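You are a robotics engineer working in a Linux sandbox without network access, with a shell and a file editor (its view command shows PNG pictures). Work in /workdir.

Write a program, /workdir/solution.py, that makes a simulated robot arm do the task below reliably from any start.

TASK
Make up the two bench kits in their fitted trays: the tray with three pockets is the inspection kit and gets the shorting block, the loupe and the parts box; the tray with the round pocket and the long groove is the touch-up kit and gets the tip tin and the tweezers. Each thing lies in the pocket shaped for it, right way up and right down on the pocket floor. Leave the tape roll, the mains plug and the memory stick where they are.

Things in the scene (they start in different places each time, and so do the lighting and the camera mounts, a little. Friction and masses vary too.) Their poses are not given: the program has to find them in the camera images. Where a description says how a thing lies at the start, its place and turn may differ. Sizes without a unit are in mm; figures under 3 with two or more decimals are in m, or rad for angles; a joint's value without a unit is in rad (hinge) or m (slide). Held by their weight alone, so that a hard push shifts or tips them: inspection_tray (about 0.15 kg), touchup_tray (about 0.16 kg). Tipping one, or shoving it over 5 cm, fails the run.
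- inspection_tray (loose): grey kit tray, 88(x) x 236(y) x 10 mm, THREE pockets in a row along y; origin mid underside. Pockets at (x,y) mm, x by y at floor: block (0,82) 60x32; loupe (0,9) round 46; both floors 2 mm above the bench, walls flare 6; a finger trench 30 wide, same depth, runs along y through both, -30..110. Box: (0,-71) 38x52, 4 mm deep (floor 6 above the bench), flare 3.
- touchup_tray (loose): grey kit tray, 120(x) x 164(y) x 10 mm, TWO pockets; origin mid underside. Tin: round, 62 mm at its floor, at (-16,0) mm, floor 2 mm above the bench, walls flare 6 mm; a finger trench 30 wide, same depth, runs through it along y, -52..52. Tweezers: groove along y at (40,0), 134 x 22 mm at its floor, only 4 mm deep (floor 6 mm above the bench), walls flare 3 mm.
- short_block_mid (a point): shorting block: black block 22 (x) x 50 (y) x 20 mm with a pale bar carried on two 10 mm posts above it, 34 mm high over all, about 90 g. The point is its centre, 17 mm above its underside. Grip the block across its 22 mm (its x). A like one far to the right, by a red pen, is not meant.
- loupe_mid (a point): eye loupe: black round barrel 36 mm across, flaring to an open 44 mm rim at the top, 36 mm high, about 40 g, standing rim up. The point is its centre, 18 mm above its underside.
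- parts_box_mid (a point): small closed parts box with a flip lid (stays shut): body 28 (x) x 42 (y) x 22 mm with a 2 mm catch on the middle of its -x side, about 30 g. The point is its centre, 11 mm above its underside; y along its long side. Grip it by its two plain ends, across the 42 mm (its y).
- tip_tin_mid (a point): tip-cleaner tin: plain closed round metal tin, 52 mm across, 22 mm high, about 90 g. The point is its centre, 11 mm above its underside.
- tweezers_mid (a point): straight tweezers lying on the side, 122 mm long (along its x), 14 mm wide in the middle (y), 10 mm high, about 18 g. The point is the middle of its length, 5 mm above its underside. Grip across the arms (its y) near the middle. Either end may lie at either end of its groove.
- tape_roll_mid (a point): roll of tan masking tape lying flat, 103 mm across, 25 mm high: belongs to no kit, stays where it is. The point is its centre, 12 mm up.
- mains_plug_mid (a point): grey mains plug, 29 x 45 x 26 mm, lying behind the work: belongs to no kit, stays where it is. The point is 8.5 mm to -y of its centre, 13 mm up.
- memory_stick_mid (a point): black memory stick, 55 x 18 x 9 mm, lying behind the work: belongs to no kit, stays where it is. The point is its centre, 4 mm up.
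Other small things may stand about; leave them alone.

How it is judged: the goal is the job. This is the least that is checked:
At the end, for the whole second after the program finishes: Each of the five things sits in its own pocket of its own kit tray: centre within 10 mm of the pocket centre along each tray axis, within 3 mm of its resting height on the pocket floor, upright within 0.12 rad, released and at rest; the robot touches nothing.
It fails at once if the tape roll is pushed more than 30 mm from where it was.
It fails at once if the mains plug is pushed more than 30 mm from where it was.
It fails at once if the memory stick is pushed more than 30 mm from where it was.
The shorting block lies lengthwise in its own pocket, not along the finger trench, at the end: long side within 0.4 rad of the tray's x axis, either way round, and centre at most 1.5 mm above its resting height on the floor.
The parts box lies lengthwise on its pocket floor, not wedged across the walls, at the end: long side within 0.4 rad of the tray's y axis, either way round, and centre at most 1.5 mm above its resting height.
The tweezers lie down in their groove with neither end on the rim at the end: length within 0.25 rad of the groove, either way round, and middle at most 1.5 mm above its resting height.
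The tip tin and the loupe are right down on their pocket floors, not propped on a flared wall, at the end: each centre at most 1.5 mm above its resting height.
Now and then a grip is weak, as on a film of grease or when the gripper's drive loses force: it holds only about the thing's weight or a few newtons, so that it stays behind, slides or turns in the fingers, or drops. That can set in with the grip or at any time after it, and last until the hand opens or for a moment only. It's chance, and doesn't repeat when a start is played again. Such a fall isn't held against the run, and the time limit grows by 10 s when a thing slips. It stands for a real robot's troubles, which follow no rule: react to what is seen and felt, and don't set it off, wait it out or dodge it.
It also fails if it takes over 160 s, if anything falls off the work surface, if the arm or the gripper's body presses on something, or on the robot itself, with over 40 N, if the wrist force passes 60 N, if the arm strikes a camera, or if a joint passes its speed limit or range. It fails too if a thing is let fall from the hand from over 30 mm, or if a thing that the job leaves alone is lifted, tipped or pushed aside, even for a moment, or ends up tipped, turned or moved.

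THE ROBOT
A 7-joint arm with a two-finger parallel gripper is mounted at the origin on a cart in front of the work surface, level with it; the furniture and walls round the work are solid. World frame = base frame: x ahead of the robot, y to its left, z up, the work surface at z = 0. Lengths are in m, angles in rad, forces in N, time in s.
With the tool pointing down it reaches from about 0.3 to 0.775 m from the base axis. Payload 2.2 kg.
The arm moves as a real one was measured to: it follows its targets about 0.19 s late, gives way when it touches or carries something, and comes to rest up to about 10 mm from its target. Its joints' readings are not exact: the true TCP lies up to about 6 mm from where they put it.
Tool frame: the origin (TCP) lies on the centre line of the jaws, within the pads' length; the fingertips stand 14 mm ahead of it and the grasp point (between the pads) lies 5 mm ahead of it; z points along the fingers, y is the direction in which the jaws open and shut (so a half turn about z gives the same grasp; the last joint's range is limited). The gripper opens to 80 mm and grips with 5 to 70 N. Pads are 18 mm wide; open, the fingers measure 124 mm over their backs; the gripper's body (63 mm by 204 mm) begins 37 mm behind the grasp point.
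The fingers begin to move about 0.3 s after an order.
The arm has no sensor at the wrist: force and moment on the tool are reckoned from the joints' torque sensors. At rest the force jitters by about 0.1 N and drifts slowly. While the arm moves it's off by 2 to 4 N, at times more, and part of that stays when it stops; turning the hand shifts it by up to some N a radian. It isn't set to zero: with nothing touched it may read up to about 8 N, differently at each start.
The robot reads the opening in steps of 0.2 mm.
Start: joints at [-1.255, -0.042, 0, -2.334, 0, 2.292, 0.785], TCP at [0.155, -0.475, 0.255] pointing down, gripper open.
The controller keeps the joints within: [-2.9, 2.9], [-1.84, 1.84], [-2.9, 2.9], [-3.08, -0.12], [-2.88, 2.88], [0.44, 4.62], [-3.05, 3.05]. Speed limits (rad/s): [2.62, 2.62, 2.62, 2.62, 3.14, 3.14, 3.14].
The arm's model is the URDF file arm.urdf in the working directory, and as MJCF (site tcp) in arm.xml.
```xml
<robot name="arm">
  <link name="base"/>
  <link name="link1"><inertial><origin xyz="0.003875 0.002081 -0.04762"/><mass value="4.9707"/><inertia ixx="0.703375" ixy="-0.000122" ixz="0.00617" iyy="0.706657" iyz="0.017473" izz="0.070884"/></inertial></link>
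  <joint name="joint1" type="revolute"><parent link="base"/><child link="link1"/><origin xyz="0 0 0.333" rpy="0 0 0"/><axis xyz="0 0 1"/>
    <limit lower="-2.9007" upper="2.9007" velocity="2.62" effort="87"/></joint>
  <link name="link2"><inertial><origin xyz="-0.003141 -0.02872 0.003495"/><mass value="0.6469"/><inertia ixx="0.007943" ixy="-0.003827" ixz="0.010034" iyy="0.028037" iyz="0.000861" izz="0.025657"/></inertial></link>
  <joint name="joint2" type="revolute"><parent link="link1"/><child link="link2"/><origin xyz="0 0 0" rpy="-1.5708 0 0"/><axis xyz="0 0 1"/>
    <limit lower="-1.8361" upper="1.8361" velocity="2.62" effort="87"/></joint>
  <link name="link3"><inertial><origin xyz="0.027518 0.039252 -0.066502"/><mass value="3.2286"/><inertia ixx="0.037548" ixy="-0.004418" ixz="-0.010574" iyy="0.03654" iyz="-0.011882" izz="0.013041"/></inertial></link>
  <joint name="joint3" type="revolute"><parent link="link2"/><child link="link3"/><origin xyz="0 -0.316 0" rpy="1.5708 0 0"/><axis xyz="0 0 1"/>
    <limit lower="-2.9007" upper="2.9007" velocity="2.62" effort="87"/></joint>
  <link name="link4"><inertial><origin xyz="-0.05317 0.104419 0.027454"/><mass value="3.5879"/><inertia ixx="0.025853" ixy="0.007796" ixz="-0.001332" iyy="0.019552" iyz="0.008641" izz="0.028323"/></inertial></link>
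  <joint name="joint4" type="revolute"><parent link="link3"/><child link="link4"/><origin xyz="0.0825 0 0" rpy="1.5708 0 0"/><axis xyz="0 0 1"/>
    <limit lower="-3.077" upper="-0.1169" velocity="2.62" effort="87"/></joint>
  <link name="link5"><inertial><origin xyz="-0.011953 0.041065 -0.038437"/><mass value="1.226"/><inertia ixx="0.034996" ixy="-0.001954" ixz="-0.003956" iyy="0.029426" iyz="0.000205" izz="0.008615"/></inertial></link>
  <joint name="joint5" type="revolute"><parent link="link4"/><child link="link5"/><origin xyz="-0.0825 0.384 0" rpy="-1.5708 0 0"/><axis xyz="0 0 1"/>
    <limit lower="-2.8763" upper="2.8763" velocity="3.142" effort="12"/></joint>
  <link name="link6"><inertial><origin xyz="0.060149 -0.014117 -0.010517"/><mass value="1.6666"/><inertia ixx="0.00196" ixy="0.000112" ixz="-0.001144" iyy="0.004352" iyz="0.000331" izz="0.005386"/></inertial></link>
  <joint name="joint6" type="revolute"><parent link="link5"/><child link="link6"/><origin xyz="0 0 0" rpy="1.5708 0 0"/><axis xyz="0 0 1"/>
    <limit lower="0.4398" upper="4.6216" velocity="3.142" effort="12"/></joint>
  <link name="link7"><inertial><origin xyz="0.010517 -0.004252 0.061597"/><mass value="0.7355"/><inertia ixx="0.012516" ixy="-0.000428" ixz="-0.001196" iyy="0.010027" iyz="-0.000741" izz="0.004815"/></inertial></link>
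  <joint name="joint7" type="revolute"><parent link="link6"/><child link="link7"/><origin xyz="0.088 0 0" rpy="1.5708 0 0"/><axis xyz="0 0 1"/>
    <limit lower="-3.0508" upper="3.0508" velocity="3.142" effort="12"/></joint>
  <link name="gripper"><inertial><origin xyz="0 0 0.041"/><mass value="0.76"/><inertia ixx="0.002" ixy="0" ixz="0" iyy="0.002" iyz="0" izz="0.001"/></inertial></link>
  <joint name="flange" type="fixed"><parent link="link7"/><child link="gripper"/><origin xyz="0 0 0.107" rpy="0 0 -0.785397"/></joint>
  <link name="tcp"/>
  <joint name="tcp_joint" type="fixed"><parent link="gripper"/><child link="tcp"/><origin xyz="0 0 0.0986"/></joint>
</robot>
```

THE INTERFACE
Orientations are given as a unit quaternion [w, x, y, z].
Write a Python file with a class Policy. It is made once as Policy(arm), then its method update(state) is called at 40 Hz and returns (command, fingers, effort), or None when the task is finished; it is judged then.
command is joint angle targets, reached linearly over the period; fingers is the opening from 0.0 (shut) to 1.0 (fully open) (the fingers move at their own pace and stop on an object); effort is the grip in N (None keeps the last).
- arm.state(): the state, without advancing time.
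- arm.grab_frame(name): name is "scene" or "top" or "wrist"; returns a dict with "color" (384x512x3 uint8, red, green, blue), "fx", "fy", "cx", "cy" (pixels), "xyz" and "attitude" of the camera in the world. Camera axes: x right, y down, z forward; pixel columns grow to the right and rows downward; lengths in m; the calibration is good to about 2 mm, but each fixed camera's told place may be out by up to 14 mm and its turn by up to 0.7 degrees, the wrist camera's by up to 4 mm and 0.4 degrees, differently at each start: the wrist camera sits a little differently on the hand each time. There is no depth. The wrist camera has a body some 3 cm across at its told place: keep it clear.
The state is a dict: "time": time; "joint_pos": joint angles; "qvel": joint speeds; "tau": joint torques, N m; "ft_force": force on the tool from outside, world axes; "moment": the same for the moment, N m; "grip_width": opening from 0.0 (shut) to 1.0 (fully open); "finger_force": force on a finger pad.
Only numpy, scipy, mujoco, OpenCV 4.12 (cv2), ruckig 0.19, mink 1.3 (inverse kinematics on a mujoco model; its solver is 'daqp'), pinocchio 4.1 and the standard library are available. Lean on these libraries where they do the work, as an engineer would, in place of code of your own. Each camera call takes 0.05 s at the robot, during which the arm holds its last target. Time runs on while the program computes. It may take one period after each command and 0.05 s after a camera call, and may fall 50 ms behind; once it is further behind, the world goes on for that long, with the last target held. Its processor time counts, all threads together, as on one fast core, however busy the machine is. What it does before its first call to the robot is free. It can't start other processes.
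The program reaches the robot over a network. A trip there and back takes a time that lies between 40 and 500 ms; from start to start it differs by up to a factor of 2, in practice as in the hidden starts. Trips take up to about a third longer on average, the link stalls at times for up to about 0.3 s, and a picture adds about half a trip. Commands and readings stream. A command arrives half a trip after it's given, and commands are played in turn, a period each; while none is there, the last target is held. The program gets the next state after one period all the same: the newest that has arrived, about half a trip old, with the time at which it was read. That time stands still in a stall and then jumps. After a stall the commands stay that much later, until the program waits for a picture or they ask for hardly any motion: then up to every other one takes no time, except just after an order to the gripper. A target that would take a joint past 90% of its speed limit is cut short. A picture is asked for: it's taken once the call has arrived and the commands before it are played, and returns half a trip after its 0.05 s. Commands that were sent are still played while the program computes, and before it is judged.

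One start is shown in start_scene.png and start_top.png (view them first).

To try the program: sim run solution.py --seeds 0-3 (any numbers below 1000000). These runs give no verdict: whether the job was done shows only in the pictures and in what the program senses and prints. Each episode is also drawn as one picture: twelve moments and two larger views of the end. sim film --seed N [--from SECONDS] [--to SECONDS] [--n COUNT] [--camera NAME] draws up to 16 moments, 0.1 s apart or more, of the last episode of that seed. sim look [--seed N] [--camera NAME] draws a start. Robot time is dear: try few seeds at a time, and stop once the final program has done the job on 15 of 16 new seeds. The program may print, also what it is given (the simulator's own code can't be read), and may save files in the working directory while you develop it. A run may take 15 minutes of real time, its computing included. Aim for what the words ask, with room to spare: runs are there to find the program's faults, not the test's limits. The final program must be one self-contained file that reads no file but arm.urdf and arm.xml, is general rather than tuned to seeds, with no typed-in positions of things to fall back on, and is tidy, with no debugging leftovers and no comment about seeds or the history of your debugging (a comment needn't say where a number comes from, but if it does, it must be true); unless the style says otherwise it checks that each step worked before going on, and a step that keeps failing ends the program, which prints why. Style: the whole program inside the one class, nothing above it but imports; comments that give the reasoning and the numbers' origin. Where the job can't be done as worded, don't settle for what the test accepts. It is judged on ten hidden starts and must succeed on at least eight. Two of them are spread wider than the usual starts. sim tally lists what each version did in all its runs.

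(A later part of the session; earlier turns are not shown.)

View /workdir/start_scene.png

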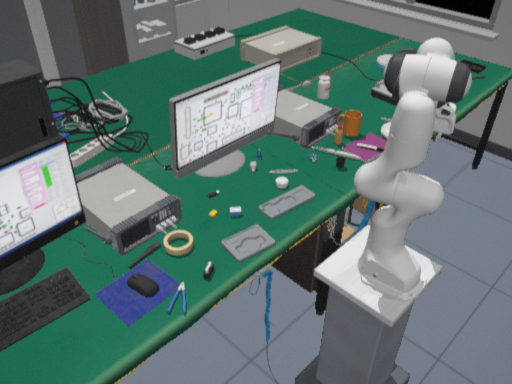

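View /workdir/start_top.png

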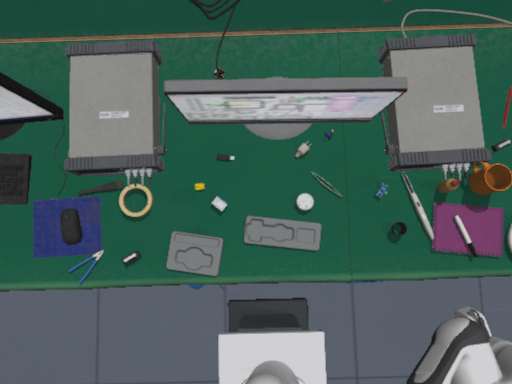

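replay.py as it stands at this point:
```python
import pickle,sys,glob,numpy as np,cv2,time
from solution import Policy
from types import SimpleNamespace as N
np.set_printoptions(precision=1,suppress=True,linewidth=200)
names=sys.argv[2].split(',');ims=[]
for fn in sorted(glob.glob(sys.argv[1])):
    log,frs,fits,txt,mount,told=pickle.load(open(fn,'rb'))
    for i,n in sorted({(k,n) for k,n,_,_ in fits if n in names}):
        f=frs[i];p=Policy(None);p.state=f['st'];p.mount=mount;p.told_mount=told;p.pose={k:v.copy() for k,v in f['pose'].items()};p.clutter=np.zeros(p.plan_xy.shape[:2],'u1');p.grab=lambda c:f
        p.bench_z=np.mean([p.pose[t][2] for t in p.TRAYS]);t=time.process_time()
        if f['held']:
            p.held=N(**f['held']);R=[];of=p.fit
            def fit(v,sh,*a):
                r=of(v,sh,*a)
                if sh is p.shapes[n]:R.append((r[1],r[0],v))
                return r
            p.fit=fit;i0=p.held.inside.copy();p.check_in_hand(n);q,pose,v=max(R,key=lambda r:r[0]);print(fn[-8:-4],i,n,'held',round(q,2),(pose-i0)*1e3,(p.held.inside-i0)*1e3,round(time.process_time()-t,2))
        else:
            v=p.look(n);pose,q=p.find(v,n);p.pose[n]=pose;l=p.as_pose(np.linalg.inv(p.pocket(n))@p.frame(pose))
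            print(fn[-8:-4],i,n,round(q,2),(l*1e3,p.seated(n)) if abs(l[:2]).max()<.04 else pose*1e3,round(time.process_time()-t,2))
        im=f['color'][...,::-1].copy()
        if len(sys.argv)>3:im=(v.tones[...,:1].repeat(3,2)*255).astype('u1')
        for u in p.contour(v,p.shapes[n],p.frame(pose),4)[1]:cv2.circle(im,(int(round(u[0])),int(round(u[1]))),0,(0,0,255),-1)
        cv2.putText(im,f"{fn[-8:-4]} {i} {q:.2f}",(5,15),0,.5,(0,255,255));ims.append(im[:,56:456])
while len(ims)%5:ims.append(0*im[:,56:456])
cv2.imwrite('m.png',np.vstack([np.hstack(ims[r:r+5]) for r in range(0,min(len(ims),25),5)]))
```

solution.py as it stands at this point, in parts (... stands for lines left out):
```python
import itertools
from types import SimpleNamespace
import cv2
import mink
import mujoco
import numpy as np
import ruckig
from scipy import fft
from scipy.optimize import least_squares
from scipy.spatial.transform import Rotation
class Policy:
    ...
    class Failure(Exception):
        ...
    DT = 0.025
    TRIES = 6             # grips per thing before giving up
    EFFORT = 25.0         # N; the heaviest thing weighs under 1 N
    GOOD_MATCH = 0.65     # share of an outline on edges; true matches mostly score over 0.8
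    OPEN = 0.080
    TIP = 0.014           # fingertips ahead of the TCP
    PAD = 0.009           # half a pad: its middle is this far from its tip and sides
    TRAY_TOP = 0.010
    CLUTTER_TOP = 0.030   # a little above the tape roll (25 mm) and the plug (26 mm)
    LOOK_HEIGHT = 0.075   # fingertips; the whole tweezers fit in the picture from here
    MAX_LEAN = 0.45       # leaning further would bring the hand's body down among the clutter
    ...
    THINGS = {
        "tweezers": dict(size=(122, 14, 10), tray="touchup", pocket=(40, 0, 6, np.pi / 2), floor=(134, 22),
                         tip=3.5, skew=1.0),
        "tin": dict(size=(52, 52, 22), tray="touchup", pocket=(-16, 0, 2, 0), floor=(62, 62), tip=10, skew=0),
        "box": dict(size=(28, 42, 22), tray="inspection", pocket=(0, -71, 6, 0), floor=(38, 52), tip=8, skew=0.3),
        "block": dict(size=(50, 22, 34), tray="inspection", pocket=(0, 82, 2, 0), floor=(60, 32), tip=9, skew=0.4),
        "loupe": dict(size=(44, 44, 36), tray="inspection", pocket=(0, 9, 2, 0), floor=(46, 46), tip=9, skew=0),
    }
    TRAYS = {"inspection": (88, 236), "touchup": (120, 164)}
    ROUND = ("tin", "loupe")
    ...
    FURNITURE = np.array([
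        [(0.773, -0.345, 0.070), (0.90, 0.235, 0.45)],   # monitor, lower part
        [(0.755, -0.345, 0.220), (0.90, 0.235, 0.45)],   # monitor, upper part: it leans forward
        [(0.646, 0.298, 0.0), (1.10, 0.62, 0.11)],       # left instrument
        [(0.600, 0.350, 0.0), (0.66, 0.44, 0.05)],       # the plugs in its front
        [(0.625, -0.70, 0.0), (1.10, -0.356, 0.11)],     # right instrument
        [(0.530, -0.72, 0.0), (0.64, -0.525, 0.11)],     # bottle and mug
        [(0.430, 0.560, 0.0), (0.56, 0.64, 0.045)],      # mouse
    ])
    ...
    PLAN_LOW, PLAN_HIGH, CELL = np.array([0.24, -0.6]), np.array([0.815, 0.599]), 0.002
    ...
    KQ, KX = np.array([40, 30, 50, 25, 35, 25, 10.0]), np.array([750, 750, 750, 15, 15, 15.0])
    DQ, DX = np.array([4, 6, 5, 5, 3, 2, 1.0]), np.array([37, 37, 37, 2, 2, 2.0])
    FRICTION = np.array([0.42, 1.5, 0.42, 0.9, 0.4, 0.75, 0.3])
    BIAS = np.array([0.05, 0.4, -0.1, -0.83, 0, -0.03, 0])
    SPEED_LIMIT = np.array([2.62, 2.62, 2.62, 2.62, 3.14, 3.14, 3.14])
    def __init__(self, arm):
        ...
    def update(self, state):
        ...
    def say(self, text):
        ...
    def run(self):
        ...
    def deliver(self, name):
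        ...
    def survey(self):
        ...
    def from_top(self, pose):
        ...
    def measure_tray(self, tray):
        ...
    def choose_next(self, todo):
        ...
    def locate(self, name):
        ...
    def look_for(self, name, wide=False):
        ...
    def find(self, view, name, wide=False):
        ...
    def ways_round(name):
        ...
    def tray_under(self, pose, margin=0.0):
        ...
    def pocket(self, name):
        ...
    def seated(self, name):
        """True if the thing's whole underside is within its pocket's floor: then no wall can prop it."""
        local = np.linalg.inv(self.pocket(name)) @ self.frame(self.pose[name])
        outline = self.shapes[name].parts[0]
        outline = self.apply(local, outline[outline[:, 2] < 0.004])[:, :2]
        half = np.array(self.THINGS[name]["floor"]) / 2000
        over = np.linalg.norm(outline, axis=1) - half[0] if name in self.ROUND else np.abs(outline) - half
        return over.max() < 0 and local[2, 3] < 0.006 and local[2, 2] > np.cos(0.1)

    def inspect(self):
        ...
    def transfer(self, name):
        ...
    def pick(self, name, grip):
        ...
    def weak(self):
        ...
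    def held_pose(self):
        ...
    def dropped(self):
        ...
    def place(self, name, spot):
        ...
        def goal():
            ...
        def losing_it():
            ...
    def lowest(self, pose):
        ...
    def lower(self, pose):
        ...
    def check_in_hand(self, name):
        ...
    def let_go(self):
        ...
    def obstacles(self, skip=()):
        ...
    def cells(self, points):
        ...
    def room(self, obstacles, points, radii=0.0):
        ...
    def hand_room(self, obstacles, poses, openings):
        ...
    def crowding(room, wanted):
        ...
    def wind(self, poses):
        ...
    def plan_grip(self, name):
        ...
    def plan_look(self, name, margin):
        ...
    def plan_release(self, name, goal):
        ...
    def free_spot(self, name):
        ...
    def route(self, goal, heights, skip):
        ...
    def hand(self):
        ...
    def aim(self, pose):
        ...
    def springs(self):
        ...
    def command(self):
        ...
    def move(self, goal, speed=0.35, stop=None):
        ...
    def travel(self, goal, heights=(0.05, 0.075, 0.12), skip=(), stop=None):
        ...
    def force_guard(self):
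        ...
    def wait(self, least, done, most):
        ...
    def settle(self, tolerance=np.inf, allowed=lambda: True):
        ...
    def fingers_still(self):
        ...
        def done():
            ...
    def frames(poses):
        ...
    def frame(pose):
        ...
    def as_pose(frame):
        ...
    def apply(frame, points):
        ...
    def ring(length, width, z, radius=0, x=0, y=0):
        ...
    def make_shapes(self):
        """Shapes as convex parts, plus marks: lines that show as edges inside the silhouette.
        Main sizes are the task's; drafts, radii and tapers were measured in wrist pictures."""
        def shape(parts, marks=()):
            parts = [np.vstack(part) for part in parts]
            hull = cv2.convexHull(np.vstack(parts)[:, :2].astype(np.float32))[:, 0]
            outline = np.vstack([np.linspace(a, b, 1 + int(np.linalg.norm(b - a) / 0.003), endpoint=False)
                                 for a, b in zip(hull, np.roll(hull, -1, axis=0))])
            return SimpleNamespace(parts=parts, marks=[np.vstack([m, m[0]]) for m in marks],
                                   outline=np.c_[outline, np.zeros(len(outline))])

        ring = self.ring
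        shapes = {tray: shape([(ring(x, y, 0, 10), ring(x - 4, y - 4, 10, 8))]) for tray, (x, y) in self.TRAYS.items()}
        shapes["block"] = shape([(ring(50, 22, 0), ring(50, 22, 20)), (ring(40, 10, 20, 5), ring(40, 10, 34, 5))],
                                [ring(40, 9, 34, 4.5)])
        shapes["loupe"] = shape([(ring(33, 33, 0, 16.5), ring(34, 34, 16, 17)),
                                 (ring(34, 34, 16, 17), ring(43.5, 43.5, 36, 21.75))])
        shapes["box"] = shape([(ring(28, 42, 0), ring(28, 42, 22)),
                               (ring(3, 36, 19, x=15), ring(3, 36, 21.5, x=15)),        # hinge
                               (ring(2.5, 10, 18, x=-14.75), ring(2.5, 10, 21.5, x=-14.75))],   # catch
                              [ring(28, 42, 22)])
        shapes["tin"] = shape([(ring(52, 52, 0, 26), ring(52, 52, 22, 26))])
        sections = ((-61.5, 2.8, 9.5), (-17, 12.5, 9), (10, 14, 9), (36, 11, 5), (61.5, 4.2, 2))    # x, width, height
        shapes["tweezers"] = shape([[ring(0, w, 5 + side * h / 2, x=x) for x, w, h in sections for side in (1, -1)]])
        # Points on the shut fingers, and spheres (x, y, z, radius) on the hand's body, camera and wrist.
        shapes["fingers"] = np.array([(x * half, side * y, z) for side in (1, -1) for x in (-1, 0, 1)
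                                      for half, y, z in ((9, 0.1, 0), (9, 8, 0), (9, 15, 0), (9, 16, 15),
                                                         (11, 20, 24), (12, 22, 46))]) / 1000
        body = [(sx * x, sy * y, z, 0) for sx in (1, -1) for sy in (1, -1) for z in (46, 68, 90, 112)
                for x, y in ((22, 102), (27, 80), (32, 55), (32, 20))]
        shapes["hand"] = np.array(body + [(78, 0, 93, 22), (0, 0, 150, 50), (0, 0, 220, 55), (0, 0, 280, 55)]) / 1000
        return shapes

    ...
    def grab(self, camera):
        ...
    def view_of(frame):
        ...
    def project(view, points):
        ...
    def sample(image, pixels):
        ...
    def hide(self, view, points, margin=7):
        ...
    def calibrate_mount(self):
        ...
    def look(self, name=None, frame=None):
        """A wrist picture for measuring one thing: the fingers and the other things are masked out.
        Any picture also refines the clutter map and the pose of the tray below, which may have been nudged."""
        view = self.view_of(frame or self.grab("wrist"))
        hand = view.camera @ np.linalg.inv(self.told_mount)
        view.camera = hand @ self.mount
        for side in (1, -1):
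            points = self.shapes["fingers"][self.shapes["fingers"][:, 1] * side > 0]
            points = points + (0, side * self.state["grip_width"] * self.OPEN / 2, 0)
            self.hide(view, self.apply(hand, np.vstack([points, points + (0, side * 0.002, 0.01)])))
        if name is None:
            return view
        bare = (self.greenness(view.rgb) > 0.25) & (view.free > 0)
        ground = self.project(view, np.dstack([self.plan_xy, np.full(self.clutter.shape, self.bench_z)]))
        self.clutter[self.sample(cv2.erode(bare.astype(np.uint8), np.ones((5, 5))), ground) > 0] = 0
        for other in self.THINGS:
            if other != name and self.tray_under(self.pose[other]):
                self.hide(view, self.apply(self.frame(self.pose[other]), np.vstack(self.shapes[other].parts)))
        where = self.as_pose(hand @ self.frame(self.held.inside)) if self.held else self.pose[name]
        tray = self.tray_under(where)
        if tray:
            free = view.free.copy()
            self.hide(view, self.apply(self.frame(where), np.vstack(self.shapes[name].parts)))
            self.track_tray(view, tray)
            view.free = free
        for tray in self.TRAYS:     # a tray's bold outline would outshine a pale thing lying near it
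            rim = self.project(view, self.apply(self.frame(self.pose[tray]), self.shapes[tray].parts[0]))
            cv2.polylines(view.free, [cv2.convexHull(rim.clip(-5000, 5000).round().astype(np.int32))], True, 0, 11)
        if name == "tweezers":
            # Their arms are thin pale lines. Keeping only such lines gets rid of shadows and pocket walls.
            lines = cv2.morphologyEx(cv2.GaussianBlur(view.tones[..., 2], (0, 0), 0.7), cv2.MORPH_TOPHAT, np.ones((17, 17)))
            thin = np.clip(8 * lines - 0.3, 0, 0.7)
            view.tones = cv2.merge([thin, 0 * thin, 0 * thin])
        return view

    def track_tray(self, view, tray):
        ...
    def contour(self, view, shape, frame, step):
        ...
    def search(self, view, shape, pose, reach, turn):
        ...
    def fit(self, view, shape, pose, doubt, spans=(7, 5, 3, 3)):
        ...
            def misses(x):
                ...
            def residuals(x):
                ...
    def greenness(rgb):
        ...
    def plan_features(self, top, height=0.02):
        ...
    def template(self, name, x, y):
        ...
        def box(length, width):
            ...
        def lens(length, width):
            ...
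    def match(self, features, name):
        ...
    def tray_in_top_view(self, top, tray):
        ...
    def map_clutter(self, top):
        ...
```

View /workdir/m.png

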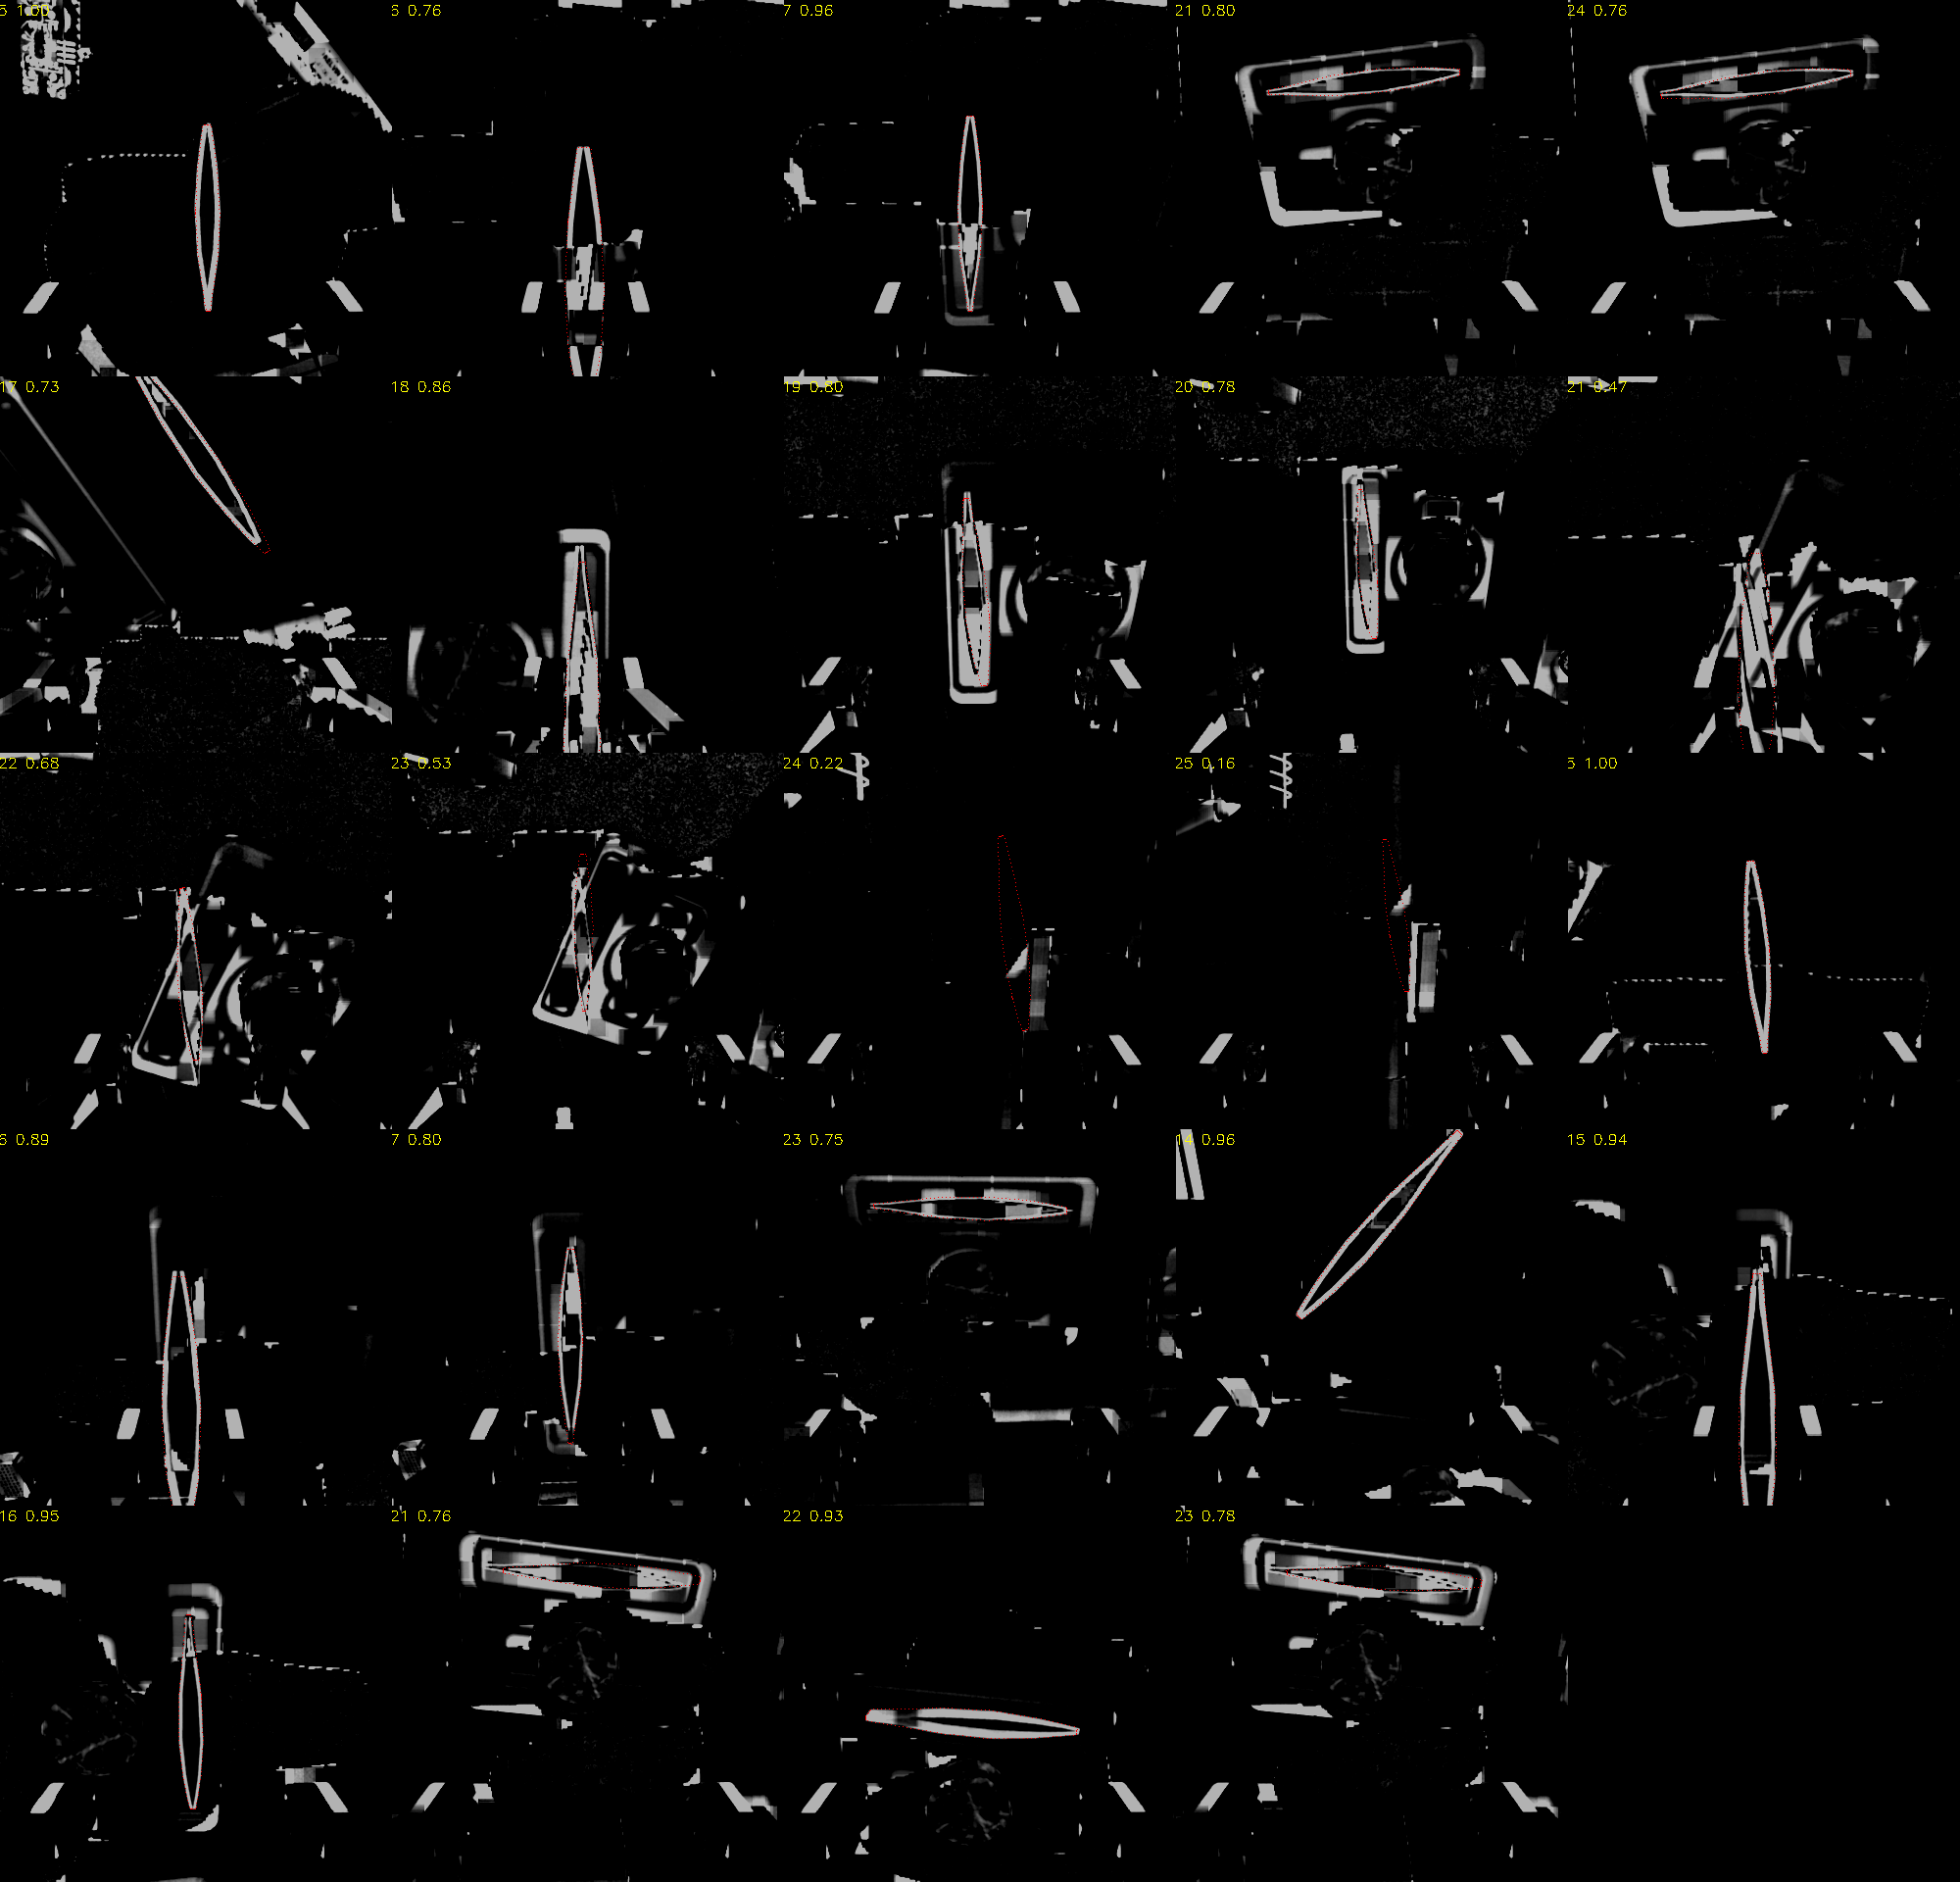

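```bash
cd /workdir; cat > ed.py <<'E'
s=open('solution.py').read()
def cut(a,b,new):
    global s
    i=s.index(a);j=s.index(b,i);s=s[:i]+new+s[j:]
def rep(a,b):
    global s
    assert a in s,a
    s=s.replace(a,b)
def save():open('solution.py','w').write(s)
E
python - <<'E'
from ed import *
cut("            lines = cv2.morphologyEx(","            view.tones = cv2.merge([thin",'''            grey = view.rgb.mean(axis=2)
            thin = np.clip(4 * np.log((grey + 12) / (cv2.medianBlur(grey.astype(np.uint8), 31) + np.float32(12))) - 0.2, 0, 0.7)
''')
rep('''        outline = self.shapes[name].parts[0]
        outline = self.apply(local, outline[outline[:, 2] < 0.004])[:, :2]''','''        outline = self.apply(local, self.shapes[name].parts[0])[:, :2]''')
cut('        shapes["block"] = ','        shapes["loupe"]','''        ends = ring(40, 10, 34, 5)
        waist = ring(24, 8, 34)
        bar = np.vstack([ends[:4], waist[:2], ends[4:12], waist[2:], ends[12:]])
        shapes["block"] = shape([(ring(50, 22, 0, 1.5), ring(50, 22, 20, 1.5)),
                                 *((ring(10, 10, 20, 5, x), ring(10, 10, 34, 5, x)) for x in (-15, 15))], [bar])
''')
save()
E
python replay.py 'old/*.pkl' tweezers t; cp m.png m1.png; sed -i 's/ims.append(im\[:,56:456\])$/ims.append(im[:,56:456]) if q<float(__import__("os").environ.get("Q",2)) else 0/' replay.py; Q=.88 python replay.py 'old/*.pkl' box,block
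```

View /workdir/m1.png

View /workdir/m.png

```text
1194 5 tweezers 0.99 [ 450.  -388.1    0.3 -403.1    0.     0. ] 0.47
1194 6 tweezers held 0.76 [-1.   0.2 -0.1  0.   0.   2. ] [0. 0. 0. 0. 0. 0.] 0.47
1194 7 tweezers 0.98 (array([  -0.1,    1.8,    0.3, 3129.4,   -0. ,    0. ]), np.True_) 0.81
1194 21 tweezers 0.96 (array([  -1.5,    1.6,   -3.4, 3128.1,   -0. ,    0. ]), np.True_) 0.6
1194 24 tweezers 0.95 (array([  -2. ,    1.6,   -5.4, 3127.4,   -0. ,    0. ]), np.True_) 0.72
2311 17 tweezers 0.85 [ 695.2  -88.8   -0.1 1498.6    0.     0. ] 0.46
  64.9 s  the tweezers has shifted in the fingers
2311 18 tweezers held 0.89 [-11.6   0.4   0.1   0.    0.   -0.6] [-11.6   0.4   0.1   0.    0.   -0.6] 0.5
2311 19 tweezers 0.94 (array([-1.1, -1.5, -4.2, 39. , -0. ,  0. ]), np.True_) 0.72
2311 20 tweezers 0.89 (array([-0.8, -1.7, -1.9, 29.7, -0. ,  0. ]), np.True_) 0.79
  83.3 s  can't make out the tweezers in the fingers (match 0.40)
2311 21 tweezers held 0.4 [ -12.2    0.6    0.  3141.6    0.    -1.6] [0. 0. 0. 0. 0. 0.] 1.08
2311 22 tweezers 1.0 (array([   13.3,     0.2,     0.2, -3073.9,    -0. ,     0. ]), np.False_) 1.19
2311 23 tweezers 0.79 (array([12.7,  1.3,  3.6, 98.8, -0. ,  0. ]), np.False_) 1.08
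2311 24 tweezers 0.13 [  316.3  -395.7    -0.5 -1877.5     0.      0. ] 0.36
2311 25 tweezers 0.19 [ 316.2 -425.2   -0.5 1247.9    0.     0. ] 0.33
2570 5 tweezers 1.0 [  583.3  -133.1    -0.3 -1090.      0.      0. ] 0.42
  13.5 s  the tweezers has shifted in the fingers
2570 6 tweezers held 0.93 [-2.4  0.1 -0.   0.   0.  -0.7] [-2.8  0.1 -0.   0.   0.  -0.9] 0.53
2570 7 tweezers 0.88 (array([   2.9,    1.4,    0.3, 3130.3,   -0. ,    0. ]), np.True_) 0.78
2570 23 tweezers 0.95 (array([  -1.3,    1.2,   -4.6, 3125.2,   -0. ,    0. ]), np.True_) 0.7
9932 14 tweezers 0.97 [ 640.2  251.8   -0.7 2446.4    0.     0. ] 0.43
  58.3 s  the tweezers has shifted in the fingers
9932 15 tweezers held 0.98 [-4.2 -0.1  0.3  0.   0.   3.2] [-4.1 -0.1  0.3  0.   0.   2. ] 0.43
9932 16 tweezers 0.96 (array([   -0.1,    -0.3,    -1.7, -3125.8,    -0. ,     0. ]), np.True_) 0.61
9932 21 tweezers 0.83 (array([   -0.3,    -0.5,    -5.8, -3129.6,    -0. ,     0. ]), np.True_) 0.94
9932 22 tweezers 0.91 (array([    2. ,     0.9,    -2.8, -3123.2,    -0. ,     0. ]), np.True_) 0.46
9932 23 tweezers 0.89 (array([   -0.3,    -0.6,    -6.5, -3127.7,    -0. ,     0. ]), np.True_) 0.69
1194 11 box 1.0 [ 578.4 -163.9    0.5  762.     0.     0. ] 0.27
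1194 12 box held 1.0 [-0.6 -0.  -0.2  0.   0.   5.1] [0. 0. 0. 0. 0. 0.] 0.14
1194 13 box 0.84 (array([-0.2,  0.4,  0.3, -2.9, -0. ,  0. ]), np.True_) 0.43
1194 14 block 0.92 [ 667.1  170.6    0.  -850.8    0.     0. ] 0.26
1194 15 block held 0.9 [ 0.5 -0.3  1.2  0.   0.  19.7] [0. 0. 0. 0. 0. 0.] 0.14
1194 16 block 0.92 (array([  -0.8,   -0.8,   -0.9, 3133. ,   -0. ,    0. ]), np.True_) 0.23
1194 20 block 0.86 (array([  -1.6,   -1.3,    0.5, 3135.8,   -0. ,    0. ]), np.True_) 0.29
1194 20 box 0.96 (array([-0.5, -1.2, -1.3, -6.4, -0. ,  0. ]), np.True_) 0.59
1194 23 block 0.87 (array([  -1.8,   -1.2,    0.5, 3136.2,   -0. ,    0. ]), np.True_) 0.21
1194 23 box 0.96 (array([-0.2, -0.8, -0.5, -2.5, -0. ,  0. ]), np.True_) 0.38
2311 8 box 0.96 [ 390.3  264.8   -0.3 2880.     0.     0. ] 0.37
  24.0 s  the box has shifted in the fingers
2311 9 box held 0.83 [-2.9 -0.4 -1.3  0.   0.  41.7] [-2.9 -0.4 -1.3  0.   0.  41.7] 0.13
2311 10 box 0.74 (array([   -0.9,    -0.1,    -3. , -3141.5,    -0. ,     0. ]), np.True_) 0.69
2311 11 block 0.98 [ 560.7 -337.2   -0.2  166.2    0.     0. ] 0.24
2311 12 block held 0.89 [-1.   0.2  0.7  0.   0.  15.6] [0. 0. 0. 0. 0. 0.] 0.15
2311 13 block 0.97 (array([ 1. ,  0.4,  0.3,  2.5, -0. ,  0. ]), np.True_) 0.2
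2570 12 box 0.94 [506.2 260.4  -0.3   8.1   0.    0. ] 0.34
  44.6 s  the box has shifted in the fingers
2570 13 box held 0.85 [-2.  -0.5 -3.   0.   0.  35.3] [-2.  -0.5 -3.   0.   0.  35.3] 1.5
2570 14 box 0.91 (array([   2. ,   -1. ,    0.1, 3131.6,   -0. ,    0. ]), np.True_) 0.39
2570 18 block 1.0 [ 688.7 -136.    -0.3 1343.5    0.     0. ] 0.19
2570 19 block 1.0 [ 677.2 -124.6   -0.4  862.     0.     0. ] 0.22
2570 20 block held 0.96 [-0.8  0.1  1.3  0.   0.  14.4] [0. 0. 0. 0. 0. 0.] 0.11
2570 21 block 0.89 (array([ 0.8, -0. , -0.7, -6.2, -0. ,  0. ]), np.True_) 0.19
2570 22 block 1.0 (array([ 1.4,  1.1, -0.4, -2.1, -0. ,  0. ]), np.True_) 0.22
2570 22 box 0.94 (array([   1.4,   -1.5,    0.7, 3132.2,   -0. ,    0. ]), np.True_) 0.39
9932 11 block 0.91 [ 507.7  470.5   -0.4 -105.1    0.     0. ] 0.25
9932 12 block held 0.88 [-1.  -0.2  1.5  0.   0.  17. ] [0. 0. 0. 0. 0. 0.] 0.1
9932 13 block 0.89 (array([ 0.2, -0.1, -0.1, -1.5, -0. ,  0. ]), np.True_) 0.18
9932 17 box 0.87 [ 527.  -369.7   -0.8 1332.9    0.     0. ] 0.48
  74.7 s  the box has shifted in the fingers
9932 18 box held 0.71 [ 4.6 -0.3  1.6  0.   0.  -3.4] [ 4.6 -0.3  1.6  0.   0.  -3.4] 1.9
9932 19 box 1.0 (array([ 4.4,  0.9,  1.2,  8.2, -0. ,  0. ]), np.True_) 0.29
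9932 20 block 0.7 (array([  0.7,   2.3,  -2.3, -15.1,  -0. ,   0. ]), np.True_) 0.43
9932 20 box 0.82 (array([ 3. , -1.1, -4.4,  7.3, -0. ,  0. ]), np.True_) 0.68
9932 24 block 0.88 (array([  0.6,   2.1,  -2.2, -20.6,  -0. ,   0. ]), np.True_) 0.2
9932 24 box 0.76 (array([ 2.8, -1.4, -4.7,  5.3, -0. ,  0. ]), np.True_) 0.59
```

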